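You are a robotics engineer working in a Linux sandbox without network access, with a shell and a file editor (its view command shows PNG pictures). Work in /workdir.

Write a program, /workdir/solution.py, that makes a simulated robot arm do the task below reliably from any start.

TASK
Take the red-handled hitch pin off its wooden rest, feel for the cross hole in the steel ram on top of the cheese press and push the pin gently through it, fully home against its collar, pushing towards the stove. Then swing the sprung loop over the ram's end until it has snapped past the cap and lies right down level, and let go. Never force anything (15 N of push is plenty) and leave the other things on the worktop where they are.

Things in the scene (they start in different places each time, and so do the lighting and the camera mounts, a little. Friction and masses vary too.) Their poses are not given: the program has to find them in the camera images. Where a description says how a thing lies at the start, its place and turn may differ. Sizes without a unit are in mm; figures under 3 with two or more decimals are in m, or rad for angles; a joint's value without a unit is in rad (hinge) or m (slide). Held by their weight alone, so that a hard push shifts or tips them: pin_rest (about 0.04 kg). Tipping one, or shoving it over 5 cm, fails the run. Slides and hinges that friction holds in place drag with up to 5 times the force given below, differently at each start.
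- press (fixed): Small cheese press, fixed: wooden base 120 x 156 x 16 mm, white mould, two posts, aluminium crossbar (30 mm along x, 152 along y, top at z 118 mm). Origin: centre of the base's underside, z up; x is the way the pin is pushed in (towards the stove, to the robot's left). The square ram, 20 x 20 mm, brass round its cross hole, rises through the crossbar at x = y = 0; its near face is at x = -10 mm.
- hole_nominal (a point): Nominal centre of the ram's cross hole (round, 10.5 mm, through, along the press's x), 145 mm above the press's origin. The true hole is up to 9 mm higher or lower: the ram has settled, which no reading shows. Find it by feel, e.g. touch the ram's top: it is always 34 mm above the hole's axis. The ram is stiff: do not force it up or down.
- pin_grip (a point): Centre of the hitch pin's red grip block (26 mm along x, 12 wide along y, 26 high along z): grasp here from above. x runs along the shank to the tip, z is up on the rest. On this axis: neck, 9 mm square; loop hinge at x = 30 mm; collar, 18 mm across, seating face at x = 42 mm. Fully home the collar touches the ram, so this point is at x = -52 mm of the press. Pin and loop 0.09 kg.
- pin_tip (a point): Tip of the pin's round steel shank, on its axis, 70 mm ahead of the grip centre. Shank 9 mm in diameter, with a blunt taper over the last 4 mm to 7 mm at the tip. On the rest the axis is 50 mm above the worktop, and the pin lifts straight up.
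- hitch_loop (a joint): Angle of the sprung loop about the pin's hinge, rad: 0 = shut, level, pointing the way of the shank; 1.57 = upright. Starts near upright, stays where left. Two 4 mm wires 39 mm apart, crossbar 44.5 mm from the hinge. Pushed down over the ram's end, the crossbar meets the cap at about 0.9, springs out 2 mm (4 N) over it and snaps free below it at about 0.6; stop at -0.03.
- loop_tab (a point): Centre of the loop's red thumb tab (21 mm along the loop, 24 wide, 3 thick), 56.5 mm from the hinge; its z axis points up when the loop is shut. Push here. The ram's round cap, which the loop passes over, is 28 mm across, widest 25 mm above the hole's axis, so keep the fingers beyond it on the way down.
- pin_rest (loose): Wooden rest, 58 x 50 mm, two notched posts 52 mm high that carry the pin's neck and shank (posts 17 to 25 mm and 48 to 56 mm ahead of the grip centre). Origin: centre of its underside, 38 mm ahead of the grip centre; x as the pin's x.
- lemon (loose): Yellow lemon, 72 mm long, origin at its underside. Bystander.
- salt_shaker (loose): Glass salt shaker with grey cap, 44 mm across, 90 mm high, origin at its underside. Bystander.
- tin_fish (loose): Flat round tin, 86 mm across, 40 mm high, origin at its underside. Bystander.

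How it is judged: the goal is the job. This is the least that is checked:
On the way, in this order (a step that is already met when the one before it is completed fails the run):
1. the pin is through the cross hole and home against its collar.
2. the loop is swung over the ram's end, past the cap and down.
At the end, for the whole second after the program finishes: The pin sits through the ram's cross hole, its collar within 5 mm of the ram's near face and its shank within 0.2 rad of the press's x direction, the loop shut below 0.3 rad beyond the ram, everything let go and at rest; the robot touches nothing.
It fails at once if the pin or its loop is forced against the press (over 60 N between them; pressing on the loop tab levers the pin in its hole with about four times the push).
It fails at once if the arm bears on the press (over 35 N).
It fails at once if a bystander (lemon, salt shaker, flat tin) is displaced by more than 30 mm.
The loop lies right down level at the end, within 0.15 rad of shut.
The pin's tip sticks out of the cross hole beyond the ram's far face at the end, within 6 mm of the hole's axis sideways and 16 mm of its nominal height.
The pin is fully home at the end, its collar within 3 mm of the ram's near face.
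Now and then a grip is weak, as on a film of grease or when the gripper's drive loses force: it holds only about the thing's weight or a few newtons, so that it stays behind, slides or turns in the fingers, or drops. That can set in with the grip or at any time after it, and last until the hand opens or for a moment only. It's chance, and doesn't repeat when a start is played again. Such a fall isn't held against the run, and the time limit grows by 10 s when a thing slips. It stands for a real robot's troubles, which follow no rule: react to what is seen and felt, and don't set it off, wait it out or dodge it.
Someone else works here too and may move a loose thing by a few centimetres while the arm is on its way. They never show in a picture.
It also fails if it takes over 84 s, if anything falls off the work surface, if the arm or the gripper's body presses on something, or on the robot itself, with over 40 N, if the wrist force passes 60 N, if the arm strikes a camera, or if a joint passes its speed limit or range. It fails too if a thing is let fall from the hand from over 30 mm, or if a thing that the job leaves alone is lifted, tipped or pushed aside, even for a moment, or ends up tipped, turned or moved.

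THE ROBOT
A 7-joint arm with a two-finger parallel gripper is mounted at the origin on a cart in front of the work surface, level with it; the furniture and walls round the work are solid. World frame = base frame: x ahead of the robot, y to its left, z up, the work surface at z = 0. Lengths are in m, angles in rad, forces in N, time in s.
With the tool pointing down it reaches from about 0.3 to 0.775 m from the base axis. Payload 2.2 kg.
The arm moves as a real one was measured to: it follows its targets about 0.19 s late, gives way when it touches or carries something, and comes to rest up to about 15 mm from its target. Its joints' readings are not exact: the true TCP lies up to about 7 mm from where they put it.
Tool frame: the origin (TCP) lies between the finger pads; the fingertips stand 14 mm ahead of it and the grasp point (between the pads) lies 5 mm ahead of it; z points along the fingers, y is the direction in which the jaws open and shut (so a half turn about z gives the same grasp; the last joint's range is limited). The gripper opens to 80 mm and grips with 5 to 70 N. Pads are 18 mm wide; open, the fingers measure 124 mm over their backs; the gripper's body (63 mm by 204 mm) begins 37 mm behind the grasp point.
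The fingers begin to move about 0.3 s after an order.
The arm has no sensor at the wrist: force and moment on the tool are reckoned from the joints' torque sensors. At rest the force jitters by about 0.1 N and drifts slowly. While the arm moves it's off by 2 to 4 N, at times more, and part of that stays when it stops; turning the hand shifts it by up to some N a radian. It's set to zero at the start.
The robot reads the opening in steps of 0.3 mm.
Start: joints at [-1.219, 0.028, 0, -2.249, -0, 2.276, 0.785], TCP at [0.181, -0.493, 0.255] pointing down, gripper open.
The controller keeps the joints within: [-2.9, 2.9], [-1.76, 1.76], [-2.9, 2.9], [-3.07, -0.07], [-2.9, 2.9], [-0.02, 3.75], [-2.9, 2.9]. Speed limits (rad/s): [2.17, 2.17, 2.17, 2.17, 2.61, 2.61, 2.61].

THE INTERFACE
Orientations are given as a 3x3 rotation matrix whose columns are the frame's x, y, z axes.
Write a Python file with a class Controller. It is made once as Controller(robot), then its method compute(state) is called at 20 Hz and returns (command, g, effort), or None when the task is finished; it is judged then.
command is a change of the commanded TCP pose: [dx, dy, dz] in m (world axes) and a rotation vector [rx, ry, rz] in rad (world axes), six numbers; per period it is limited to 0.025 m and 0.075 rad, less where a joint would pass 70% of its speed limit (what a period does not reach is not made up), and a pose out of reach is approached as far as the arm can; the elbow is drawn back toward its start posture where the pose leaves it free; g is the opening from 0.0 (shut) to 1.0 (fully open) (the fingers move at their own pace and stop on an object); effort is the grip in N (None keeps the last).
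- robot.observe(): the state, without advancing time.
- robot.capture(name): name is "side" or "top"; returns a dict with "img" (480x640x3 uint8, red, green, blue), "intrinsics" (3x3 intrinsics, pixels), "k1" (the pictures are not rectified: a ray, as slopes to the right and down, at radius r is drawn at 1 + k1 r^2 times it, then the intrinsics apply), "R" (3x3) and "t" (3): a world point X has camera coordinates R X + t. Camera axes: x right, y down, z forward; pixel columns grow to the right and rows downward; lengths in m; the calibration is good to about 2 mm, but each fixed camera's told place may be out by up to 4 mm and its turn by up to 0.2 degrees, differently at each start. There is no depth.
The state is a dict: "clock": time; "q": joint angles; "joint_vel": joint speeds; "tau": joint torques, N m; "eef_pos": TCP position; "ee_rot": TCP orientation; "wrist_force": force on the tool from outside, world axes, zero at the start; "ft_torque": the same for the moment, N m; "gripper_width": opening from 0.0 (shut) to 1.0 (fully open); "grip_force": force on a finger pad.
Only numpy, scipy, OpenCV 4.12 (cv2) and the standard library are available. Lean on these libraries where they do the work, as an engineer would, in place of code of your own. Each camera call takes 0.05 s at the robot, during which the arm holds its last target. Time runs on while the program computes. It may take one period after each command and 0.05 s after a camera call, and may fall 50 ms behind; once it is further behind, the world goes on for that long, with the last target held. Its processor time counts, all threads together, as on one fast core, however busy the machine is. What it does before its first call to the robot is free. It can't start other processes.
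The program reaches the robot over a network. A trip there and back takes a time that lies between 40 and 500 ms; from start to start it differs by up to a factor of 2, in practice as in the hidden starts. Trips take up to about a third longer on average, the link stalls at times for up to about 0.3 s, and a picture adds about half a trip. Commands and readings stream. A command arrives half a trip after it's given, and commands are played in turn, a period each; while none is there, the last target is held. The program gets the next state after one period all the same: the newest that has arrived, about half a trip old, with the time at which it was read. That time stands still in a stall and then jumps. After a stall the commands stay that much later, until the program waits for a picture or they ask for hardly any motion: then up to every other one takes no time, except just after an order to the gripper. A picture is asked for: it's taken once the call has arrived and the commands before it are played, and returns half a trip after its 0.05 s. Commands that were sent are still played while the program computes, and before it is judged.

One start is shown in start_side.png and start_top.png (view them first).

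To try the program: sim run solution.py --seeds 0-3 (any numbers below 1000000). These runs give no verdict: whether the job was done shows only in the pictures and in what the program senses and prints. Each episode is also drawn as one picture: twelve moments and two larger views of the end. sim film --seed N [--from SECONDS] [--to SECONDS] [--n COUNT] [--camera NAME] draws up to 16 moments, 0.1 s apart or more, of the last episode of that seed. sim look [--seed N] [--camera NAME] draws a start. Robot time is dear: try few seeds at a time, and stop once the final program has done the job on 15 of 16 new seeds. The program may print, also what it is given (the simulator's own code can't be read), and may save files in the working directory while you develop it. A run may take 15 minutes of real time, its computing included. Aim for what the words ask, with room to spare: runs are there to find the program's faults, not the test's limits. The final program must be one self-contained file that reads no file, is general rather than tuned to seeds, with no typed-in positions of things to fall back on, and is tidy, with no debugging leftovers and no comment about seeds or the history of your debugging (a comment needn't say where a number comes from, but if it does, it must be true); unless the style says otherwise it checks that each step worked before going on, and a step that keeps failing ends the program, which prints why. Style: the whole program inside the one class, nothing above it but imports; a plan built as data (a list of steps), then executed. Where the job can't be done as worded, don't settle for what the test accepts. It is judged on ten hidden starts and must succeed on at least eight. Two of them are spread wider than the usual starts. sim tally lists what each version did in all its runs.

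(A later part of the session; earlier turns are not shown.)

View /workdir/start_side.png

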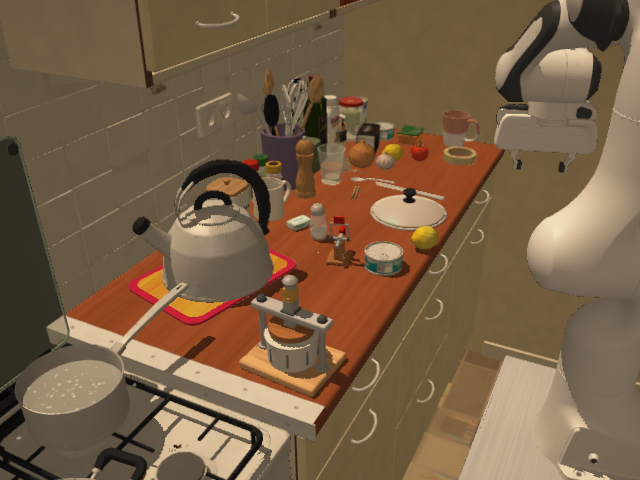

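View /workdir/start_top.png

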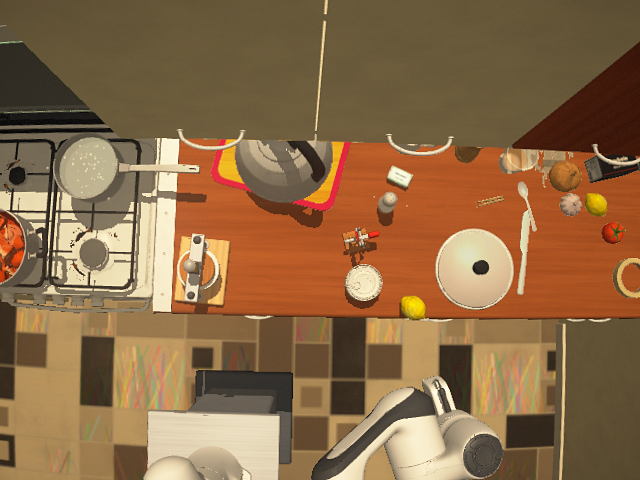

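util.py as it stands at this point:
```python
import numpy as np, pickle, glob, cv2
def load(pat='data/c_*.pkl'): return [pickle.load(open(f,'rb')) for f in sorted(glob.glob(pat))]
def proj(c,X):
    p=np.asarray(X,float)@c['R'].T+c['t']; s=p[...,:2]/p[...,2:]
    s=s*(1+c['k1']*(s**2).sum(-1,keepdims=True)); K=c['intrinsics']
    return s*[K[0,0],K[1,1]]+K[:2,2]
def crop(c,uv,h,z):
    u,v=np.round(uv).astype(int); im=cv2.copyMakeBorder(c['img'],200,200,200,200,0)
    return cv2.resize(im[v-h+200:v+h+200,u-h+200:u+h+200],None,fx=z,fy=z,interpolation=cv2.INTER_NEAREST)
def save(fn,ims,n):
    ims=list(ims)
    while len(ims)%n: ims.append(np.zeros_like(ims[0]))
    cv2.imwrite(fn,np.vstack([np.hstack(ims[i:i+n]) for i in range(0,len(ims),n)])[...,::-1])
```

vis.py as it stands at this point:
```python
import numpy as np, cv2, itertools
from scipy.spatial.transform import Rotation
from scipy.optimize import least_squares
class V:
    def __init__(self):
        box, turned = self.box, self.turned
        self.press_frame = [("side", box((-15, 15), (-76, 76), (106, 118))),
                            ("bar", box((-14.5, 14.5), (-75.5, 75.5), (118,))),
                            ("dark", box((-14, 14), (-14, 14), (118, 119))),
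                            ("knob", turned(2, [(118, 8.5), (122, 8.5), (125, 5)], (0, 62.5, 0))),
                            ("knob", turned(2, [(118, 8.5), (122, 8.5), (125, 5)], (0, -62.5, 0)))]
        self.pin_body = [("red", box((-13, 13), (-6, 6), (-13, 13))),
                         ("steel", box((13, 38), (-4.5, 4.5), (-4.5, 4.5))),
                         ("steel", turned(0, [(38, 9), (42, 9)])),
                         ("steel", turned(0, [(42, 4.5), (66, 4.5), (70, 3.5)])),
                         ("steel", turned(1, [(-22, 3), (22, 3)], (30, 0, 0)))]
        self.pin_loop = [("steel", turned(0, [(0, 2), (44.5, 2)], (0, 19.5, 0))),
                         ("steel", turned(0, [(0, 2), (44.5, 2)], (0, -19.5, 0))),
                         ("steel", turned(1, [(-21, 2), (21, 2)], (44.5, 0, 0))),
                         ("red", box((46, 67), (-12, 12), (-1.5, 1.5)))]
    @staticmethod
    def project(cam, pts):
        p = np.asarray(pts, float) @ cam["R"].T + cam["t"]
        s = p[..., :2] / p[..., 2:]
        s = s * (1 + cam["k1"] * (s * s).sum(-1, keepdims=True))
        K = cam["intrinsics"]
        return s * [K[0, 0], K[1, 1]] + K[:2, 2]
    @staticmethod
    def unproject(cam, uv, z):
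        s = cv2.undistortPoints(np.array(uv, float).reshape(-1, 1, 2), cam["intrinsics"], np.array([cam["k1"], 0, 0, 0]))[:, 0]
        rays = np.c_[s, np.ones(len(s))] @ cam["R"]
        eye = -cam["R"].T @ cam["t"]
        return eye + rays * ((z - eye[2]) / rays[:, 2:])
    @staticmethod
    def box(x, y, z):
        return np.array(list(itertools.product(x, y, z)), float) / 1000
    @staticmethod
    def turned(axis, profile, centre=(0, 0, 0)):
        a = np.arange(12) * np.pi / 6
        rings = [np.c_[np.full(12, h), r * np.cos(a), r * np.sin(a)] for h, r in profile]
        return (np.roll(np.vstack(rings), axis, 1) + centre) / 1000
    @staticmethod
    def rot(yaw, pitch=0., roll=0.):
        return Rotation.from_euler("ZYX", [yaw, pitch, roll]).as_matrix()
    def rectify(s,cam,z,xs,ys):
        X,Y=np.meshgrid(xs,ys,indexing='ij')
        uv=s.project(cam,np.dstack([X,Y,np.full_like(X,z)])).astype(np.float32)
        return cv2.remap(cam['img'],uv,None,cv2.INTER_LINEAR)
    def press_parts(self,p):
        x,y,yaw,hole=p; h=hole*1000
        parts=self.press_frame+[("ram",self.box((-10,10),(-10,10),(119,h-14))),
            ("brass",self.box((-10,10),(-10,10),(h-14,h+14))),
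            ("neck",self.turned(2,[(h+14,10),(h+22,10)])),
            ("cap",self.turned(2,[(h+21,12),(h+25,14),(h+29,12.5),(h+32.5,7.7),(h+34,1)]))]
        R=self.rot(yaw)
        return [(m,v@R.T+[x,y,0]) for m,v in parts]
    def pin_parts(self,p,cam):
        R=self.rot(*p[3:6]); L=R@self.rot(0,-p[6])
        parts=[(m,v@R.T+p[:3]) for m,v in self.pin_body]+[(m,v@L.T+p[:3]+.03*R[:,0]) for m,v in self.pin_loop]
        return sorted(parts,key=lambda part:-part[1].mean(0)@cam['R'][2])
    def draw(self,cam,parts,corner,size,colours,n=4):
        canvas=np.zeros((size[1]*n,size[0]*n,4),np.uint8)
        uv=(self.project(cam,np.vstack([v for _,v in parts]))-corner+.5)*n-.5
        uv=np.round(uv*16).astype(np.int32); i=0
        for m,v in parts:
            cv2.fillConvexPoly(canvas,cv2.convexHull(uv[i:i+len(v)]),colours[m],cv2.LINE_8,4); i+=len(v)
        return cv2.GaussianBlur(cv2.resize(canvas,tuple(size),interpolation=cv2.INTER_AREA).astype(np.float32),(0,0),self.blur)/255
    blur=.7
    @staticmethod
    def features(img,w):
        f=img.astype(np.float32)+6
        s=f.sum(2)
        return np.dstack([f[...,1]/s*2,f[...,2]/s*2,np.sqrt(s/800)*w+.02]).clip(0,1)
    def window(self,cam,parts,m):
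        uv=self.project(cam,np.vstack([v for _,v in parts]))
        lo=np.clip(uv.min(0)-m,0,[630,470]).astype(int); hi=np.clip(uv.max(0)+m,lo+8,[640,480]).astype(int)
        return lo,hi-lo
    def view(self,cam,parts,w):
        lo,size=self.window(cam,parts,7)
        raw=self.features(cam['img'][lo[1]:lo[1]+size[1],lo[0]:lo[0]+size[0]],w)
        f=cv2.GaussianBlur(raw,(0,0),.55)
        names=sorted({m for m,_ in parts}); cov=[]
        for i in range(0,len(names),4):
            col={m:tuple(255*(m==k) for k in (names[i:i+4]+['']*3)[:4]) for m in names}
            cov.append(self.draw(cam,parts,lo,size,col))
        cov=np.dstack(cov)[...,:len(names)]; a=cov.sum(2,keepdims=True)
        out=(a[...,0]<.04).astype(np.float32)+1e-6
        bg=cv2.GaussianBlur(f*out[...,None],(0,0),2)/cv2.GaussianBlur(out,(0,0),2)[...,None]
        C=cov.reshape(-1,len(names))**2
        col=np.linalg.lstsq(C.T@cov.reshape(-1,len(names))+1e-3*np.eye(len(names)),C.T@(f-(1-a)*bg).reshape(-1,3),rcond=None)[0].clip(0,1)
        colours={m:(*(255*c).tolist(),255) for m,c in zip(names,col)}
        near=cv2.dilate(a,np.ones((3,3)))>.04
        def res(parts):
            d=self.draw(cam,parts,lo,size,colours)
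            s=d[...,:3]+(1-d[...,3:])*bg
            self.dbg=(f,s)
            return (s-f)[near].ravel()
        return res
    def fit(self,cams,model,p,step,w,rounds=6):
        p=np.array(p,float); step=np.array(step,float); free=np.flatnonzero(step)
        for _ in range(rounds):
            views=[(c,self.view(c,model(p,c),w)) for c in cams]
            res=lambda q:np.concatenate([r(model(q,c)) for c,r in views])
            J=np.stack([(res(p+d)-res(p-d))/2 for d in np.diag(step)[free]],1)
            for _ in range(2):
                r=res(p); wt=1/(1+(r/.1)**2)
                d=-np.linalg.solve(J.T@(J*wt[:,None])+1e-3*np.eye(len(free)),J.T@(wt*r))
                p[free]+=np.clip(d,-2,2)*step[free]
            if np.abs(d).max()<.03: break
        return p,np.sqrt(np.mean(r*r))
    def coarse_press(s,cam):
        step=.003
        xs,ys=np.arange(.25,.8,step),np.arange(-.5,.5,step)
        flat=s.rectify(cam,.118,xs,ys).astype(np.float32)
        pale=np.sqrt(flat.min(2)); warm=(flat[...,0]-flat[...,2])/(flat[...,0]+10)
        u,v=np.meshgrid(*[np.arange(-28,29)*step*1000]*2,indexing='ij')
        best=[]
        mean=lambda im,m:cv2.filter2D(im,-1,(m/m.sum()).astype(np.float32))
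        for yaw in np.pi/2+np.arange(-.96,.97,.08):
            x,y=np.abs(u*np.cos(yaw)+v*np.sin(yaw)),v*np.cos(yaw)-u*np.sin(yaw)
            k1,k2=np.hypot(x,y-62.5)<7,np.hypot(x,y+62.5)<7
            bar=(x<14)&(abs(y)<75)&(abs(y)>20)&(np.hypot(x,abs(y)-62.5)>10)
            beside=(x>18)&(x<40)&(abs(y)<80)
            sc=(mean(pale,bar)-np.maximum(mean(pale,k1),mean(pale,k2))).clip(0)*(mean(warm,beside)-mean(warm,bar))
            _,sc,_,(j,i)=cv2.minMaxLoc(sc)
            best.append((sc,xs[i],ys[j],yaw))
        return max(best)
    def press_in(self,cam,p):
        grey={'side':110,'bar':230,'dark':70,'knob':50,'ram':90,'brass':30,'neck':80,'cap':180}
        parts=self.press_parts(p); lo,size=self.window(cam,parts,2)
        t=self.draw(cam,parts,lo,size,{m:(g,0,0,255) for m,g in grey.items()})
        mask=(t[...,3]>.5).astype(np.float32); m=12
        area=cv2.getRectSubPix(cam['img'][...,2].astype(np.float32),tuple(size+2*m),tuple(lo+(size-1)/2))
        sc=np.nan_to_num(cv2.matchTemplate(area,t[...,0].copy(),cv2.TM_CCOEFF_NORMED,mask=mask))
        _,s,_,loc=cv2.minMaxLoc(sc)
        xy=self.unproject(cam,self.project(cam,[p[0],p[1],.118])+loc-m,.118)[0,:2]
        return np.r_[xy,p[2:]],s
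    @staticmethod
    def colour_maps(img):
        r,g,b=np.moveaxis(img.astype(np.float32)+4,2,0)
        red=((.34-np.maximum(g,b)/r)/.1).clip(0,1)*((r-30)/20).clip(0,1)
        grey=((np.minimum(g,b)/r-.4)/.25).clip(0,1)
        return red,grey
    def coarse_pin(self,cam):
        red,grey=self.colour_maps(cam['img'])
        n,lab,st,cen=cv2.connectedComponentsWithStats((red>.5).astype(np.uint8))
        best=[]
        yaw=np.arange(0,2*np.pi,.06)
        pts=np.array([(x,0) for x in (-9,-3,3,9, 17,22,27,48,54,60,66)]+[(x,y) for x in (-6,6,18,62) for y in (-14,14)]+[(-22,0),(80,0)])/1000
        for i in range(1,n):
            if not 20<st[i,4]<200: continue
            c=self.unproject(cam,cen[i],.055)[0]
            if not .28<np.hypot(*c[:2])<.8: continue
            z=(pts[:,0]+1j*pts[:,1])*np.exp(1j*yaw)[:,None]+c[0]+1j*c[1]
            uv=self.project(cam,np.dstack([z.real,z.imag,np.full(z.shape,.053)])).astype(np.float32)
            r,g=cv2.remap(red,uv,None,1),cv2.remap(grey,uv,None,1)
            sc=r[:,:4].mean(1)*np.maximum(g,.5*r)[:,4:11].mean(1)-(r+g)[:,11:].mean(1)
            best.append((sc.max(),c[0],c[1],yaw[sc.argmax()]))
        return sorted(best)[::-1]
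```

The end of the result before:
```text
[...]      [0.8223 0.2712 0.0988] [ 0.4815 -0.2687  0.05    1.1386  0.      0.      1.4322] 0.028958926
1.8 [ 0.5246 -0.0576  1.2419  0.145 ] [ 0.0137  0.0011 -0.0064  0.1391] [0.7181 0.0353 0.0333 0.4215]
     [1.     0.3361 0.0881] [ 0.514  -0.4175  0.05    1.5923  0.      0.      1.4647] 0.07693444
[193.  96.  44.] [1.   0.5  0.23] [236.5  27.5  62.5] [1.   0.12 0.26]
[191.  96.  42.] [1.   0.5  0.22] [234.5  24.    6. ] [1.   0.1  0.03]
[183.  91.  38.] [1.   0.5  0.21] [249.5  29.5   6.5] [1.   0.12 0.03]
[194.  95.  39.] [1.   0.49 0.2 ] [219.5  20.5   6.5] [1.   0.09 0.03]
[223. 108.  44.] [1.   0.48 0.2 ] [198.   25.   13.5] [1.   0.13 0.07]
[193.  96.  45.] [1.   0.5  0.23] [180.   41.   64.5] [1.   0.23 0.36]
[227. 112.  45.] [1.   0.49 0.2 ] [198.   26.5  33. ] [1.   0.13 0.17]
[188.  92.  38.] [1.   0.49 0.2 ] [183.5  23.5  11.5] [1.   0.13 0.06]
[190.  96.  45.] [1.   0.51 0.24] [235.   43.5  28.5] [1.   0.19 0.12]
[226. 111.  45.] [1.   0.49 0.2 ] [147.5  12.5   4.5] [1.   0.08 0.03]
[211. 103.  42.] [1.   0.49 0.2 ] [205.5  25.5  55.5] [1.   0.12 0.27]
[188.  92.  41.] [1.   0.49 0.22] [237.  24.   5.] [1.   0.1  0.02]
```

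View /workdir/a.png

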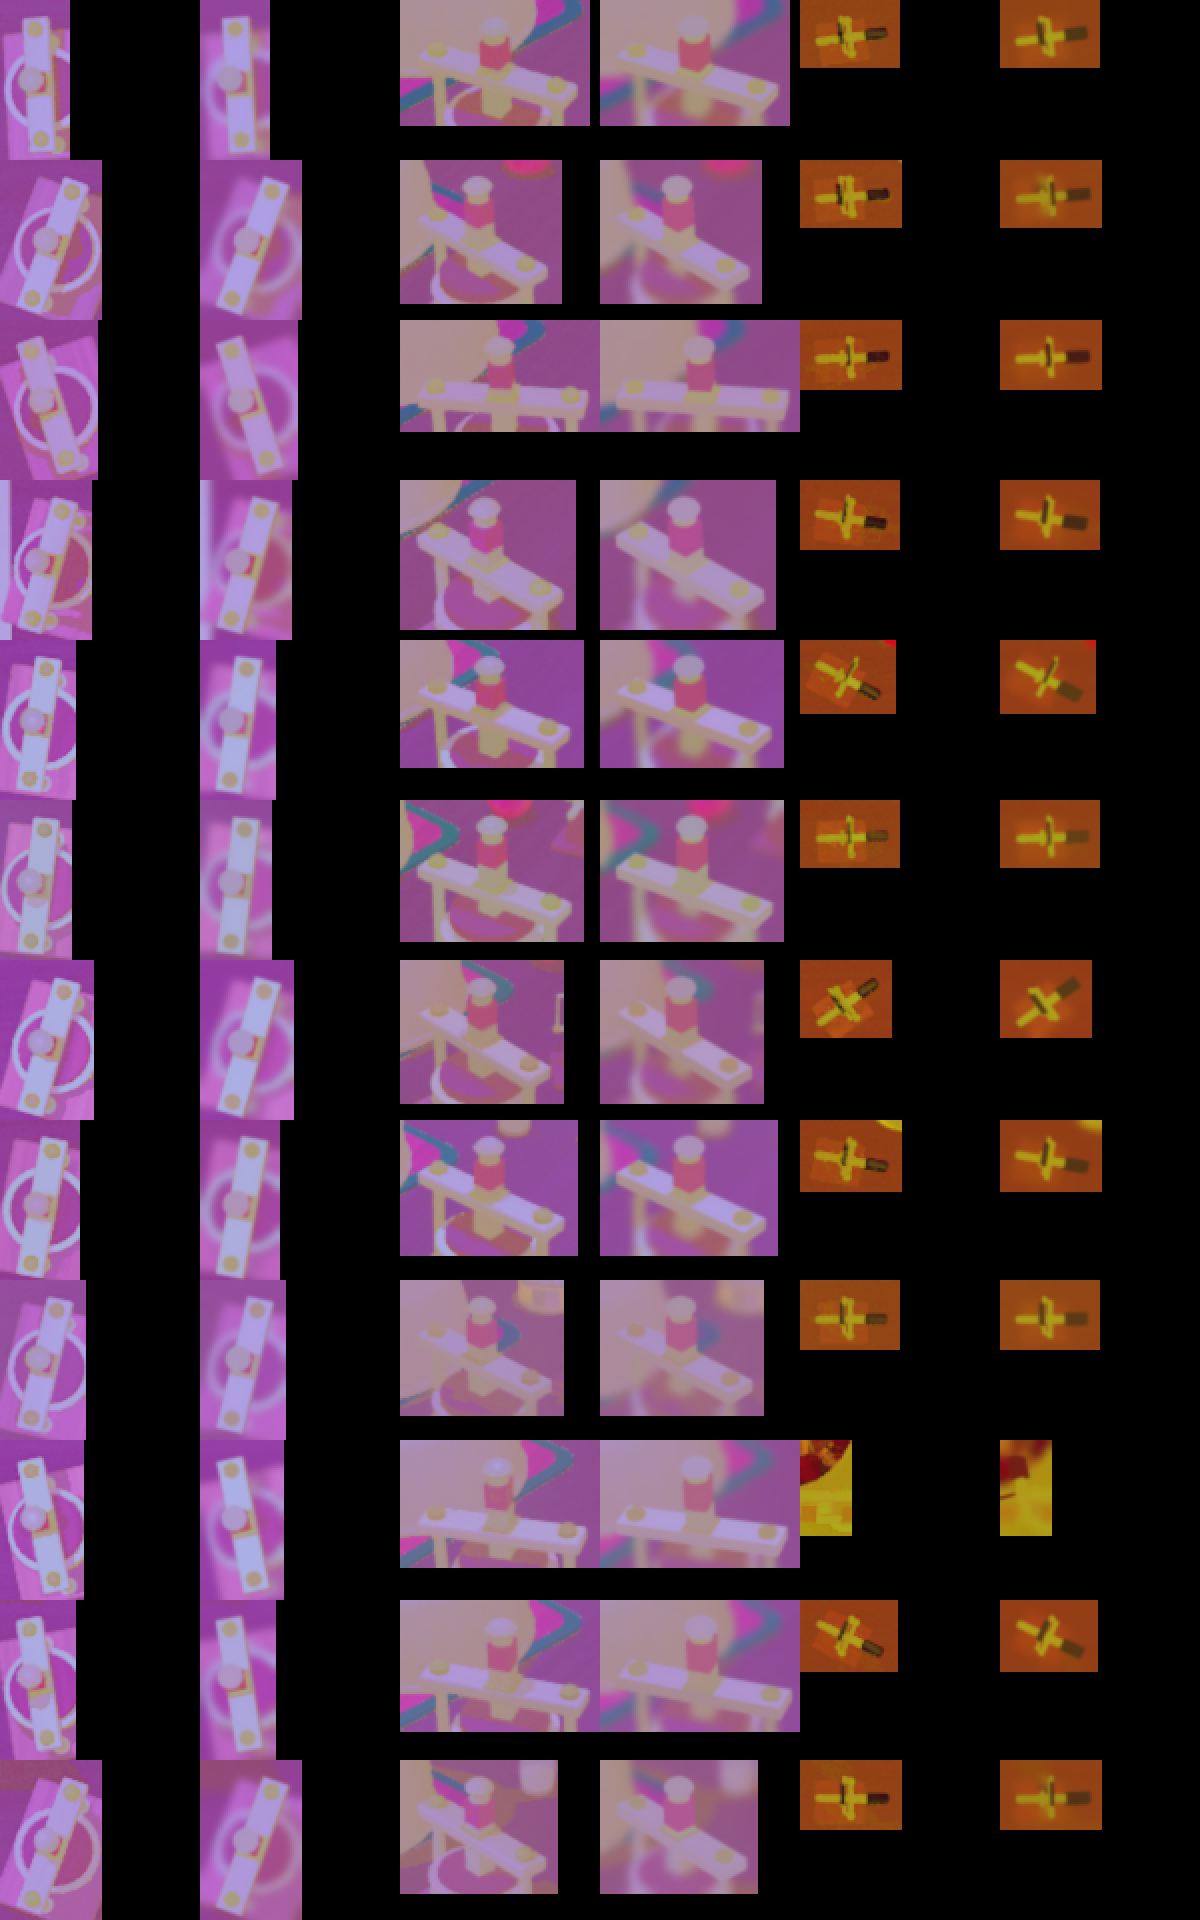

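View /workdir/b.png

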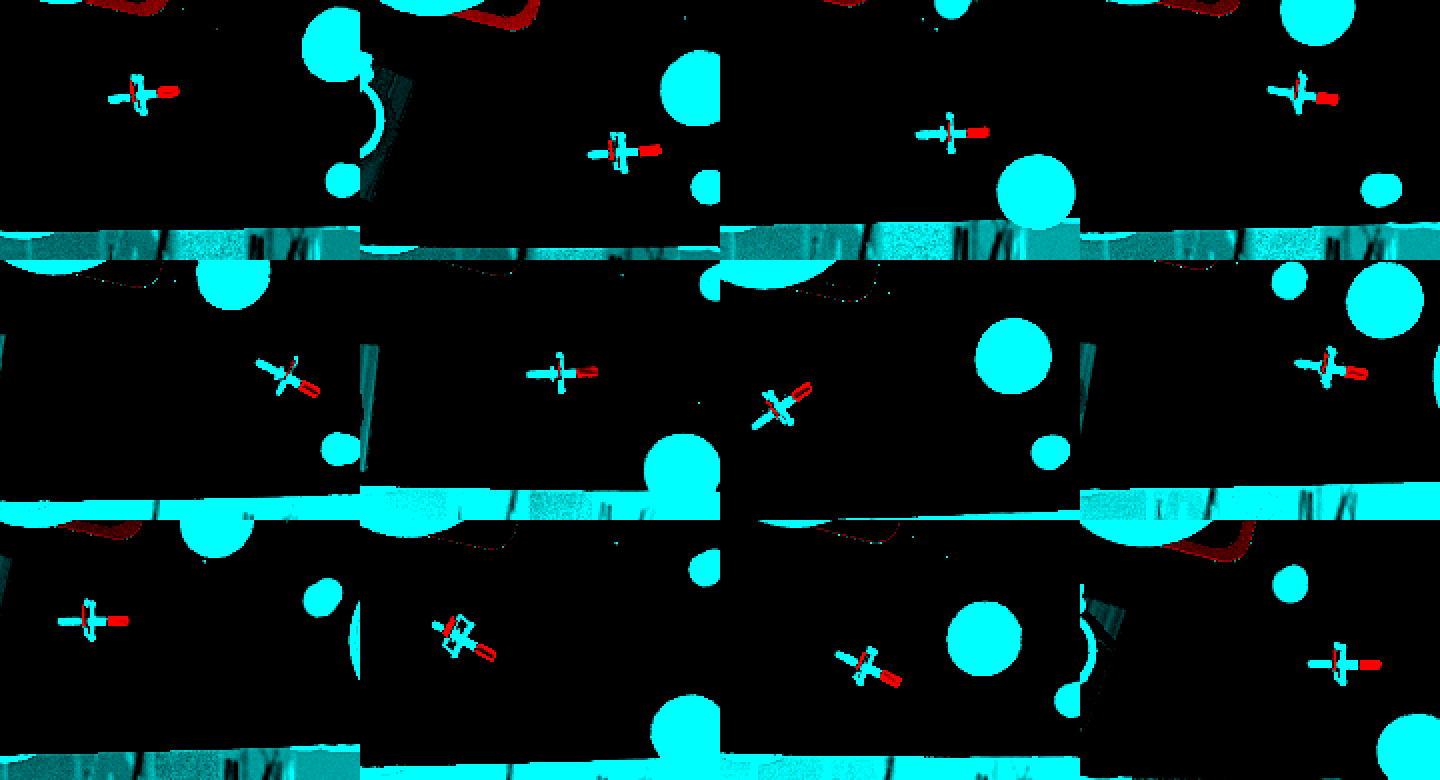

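```bash
cd /workdir; python3 - <<'E'
s=open('vis.py').read()
s=s.replace("""red=((.34-np.maximum(g,b)/r)/.1).clip(0,1)*((r-30)/20).clip(0,1)""","""red=((.27-(g-b)/np.maximum(r-b,1))/.14).clip(0,1)*((.62-g/r)/.15).clip(0,1)*((r-25)/15).clip(0,1)""")
open('vis.py','w').write(s)
E
cat > exp_body.py <<'E'
import pickle,time
class Controller(V):
    def __init__(s,robot):
        V.__init__(s); s.robot=robot; s.gen=None; s.log=[]; s.pics=[]; s.g=1.; s.eff=20; s.tag=''
    def compute(s,st):
        s.st=st
        if s.gen is None:
            s.cmd=st['eef_pos'].copy(); R=st['ee_rot']; s.ang=np.array([np.arctan2(R[1,0],R[0,0]),0.]); s.sent=(s.cmd.copy(),s.R(s.ang)); s.gen=s.run()
        try: next(s.gen)
        except StopIteration:
            pickle.dump((s.log,s.pics),open('/workdir/data/e_%d.pkl'%(time.time()*1000),'wb')); return None
        R=s.R(s.ang); d=np.r_[s.cmd-s.sent[0],Rotation.from_matrix(R@s.sent[1].T).as_rotvec()]; s.sent=(s.cmd.copy(),R)
        s.log.append(dict(st,cmd=s.cmd.copy(),Rc=R,tag=s.tag))
        return d,s.g,s.eff
    def R(s,a): return s.rot(a[0],-a[1],np.pi)
    def move(s,p,a,T):
        p0,a0=s.cmd.copy(),s.ang.copy(); a=a0 if a is None else np.array(a); n=int(T*20)
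        for i in range(1,n+1):
            u=i/n; u=u*u*(3-2*u); s.cmd=p0+(p-p0)*u; s.ang=a0+(a-a0)*u; yield
    def line(s,d,T):
        n=int(T*20)
        for i in range(n): s.cmd=s.cmd+np.array(d)/n; yield
    def wait(s,T):
        for i in range(int(T*20)): yield
    def fix(s,p,n=2):
        for i in range(n):
            yield from s.wait(.9); e=p-s.st['eef_pos']; print(s.tag,'err',(e*1000).round(1),Rotation.from_matrix(s.R(s.ang)@s.st['ee_rot'].T).as_rotvec().round(4),s.st['wrist_force'].round(1))
            yield from s.move(s.cmd+e,None,.3)
        yield from s.wait(.9); print(s.tag,'err',((p-s.st['eef_pos'])*1000).round(1))
    def look(s):
        d={n:s.robot.capture(n) for n in('top','side')}; d['st']=s.robot.observe(); d['tag']=s.tag; s.pics.append(d); return d
    def run(s):
        d=s.look(); b=s.coarse_press(d['top']); M=lambda p,c:s.press_parts(p)
        P,e=s.fit([d['top']],M,[*b[1:],.145],[.001,.001,.015,0],.9)
        b=s.coarse_pin(d['top']); p,e=s.fit([d['top']],s.pin_parts,[b[0][1],b[0][2],.05,b[0][3],0,0,1.45],[.001,.001,0,.03,0,0,.04],.1)
        print(P,p); a=[p[3],.25]; F=s.rot(p[3]); off=np.array([-.001,0,.004])-.005*s.R([0,.25])[:,2]
        G=p[:3]+F@off
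        s.g=.5; s.tag='hover'; H=G+F@[-.05,0,.08]
        yield from s.move(H,a,3.5); yield from s.fix(H,1); s.look()
        s.tag='down'; yield from s.move(G+F@[-.003,0,.02],None,1.2); yield from s.fix(G+F@[-.003,0,.02],1); s.look()
        yield from s.move(s.cmd+F@[.003,0,-.02],None,.8); yield from s.fix(G,1); s.look()
        s.tag='grip'; s.g=0; s.eff=60; yield from s.wait(1.5); print(s.st['gripper_width']*80,s.st['grip_force'])
        s.tag='lift'; yield from s.move(s.cmd+[0,0,.1],None,1.5); yield from s.wait(.8); s.look()
        F=s.rot(P[2]); at=lambda x,y,z:np.r_[P[:2],.145]+F@(np.array([x-70,y,z])/1000+off)
        s.tag='carry'; yield from s.move(at(-30,0,0),[P[2],.25],2); yield from s.fix(at(-30,0,0),2); s.look()
        s.tag='free'
        for ax in range(3):
            for sg in (-1,1):
                yield from s.line(F[:,ax]*.016*sg*(1 if ax<2 else -1),1.6); yield from s.wait(.7)
        s.tag='over'; yield from s.move(at(-30,0,58),None,1); yield from s.move(at(8,0,58),None,1); yield from s.fix(at(8,0,58),1); s.look()
        def probe(d,L):
            f0=s.st['wrist_force']
            for i in range(int(L/.0004)):
                s.cmd=s.cmd+d*.0004; yield
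                if (f0-s.st['wrist_force'])@d>6: break
            yield from s.wait(1.); s.look()
        s.tag='ptop'; c=s.cmd.copy(); yield from probe(-F[:,2],.045); yield from s.move(c,None,.8)
        s.tag='beside'; yield from s.move(at(2,28,58),None,.8); yield from s.move(at(2,28,4),None,1); yield from s.fix(at(2,28,4),1)
        s.tag='pside'; c=s.cmd.copy(); yield from probe(-F[:,1],.035); yield from s.move(c,None,.8); yield from s.wait(.5)
E
cat vis.py exp_body.py > exp.py; sim run exp.py --seeds 0; ls pics
```

```text
seed 0: ran (59.25 s, 0.47 s of it while the program computed)
  peaks (forces smoothed over 0.04 s; joint_speed as a share of its limit): {'wrist_N': 6.91, 'joint_speed': 0.42}
  printed:
    [ 0.53405025 -0.05547104  1.22985044  0.145     ] [ 0.50135495 -0.40727463  0.05        1.65029055  0.          0.
      1.47081007]
    hover err [ 1.4 -1.2  2.8] [ 0.013  -0.0019  0.0086] [ -6.2 -14.5  -2.7]
    hover err [-0.6  0.6  1.2]
    down err [ 0.7 -0.5  0.9] [-0.0083 -0.0176 -0.0003] [ -5.3 -14.5  -1.7]
    down err [ 0.7 -0.8  1.5]
    down err [ 0.8 -0.8 -1.7] [-0.0077 -0.0187  0.0027] [ -6.5 -14.7  -3.3]
    down err [ 0.9 -0.7 -1.2]
    11.721739130434782 59.42175028992059
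    carry err [-1.4  2.   6.7] [-0.0087 -0.0207 -0.0208] [ -7.5 -12.1  -2.4]
    carry err [-1.   0.6  0.7] [-0.0015 -0.0142 -0.0184] [ -8.1 -11.9  -3.1]
    carry err [-0.4  0.1  0.3]
    over err [1.8 1.3 8. ] [-0.0077 -0.007  -0.0097] [ -8.3 -10.9  -2.9]
    over err [-3.  -0.4  1.1]
    beside err [3.4 1.4 2.1] [ 0.     -0.0276  0.0008] [ -7.6 -13.   -2.7]
    beside err [2.6 0.7 1.6]
seed 0 drawn, picture: /workdir/pics/film_13_0.png
1 run
film_13_0.png
```

View /workdir/pics/film_13_0.png

```bash
cd /workdir; cat >> util.py <<'E'
def plot(fn,t,panels,W=1700,H=230,tags=None):
    im=np.full((H*len(panels),W,3),255,np.uint8); cols=[(0,0,220),(0,150,0),(220,0,0),(0,0,0),(200,0,200),(0,160,200),(120,120,120)]
    X=((t-t[0])/(t[-1]-t[0])*(W-70)+60).astype(int)
    for k,(name,y) in enumerate(panels):
        y=np.asarray(y).reshape(len(t),-1); lo,hi=y.min(),y.max()+1e-9; f=lambda v:((hi-v)/(hi-lo)*(H-30)+15+k*H)
        st=10**np.floor(np.log10((hi-lo)/2)); st*=(5 if (hi-lo)/st>15 else 2 if (hi-lo)/st>8 else 1)
        for v in np.arange(np.ceil(lo/st)*st,hi,st):
            cv2.line(im,(60,int(f(v))),(W,int(f(v))),(220,)*3); cv2.putText(im,'%.3g'%v,(2,int(f(v))+4),0,.4,(0,0,0))
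        for s in range(int(t[0])+1,int(t[-1])+1):
            x=int((s-t[0])/(t[-1]-t[0])*(W-70)+60); cv2.line(im,(x,k*H+15),(x,k*H+H-15),(230,)*3); cv2.putText(im,str(s),(x-5,k*H+H-3),0,.35,(0,0,0))
        for j in range(y.shape[1]): cv2.polylines(im,[np.c_[X,f(y[:,j])].astype(np.int32)],False,cols[j],1,cv2.LINE_AA)
        cv2.putText(im,name,(70,k*H+14),0,.5,(0,0,0))
    if tags:
        for i in range(len(t)):
            if i==0 or tags[i]!=tags[i-1]: cv2.line(im,(X[i],0),(X[i],im.shape[0]),(255,180,120)); cv2.putText(im,tags[i],(X[i]+2,30),0,.45,(160,0,0))
    cv2.imwrite(fn,im)
E
cat > t2.py <<'E'
from util import *; from vis import *
log,pics=load('data/e_*.pkl')[-1]; v=V()
F=v.rot(1.23); L=[l for l in log if l['clock']>24]; A=lambda k:np.array([l[k] for l in L]); t=A('clock')
o=A('eef_pos')[100]
rot=np.array([Rotation.from_matrix(l['ee_rot']@l['Rc'].T).as_rotvec() for l in L])
plot('a.png',t,[('pos',((A('eef_pos')-o)@F*1000).clip(-30,70)),('pos-cmd',((A('eef_pos')-A('cmd'))@F*1000).clip(-15,15)),('F',(A('wrist_force')-A('wrist_force')[100])@F),('M',(A('ft_torque')-A('ft_torque')[100])@F),('rot',rot@F),('q',(A('q')-A('q')[100]).clip(-.1,.1))],tags=list(A('tag')))
ims=[]
for d in pics[1:]:
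    for n in('side','top'): ims.append(crop(d[n],proj(d[n],d['st']['eef_pos']+[0,.02,0]),55,4))
save('b.png',ims,4)
E
python3 t2.py
```

View /workdir/a.png

View /workdir/b.png

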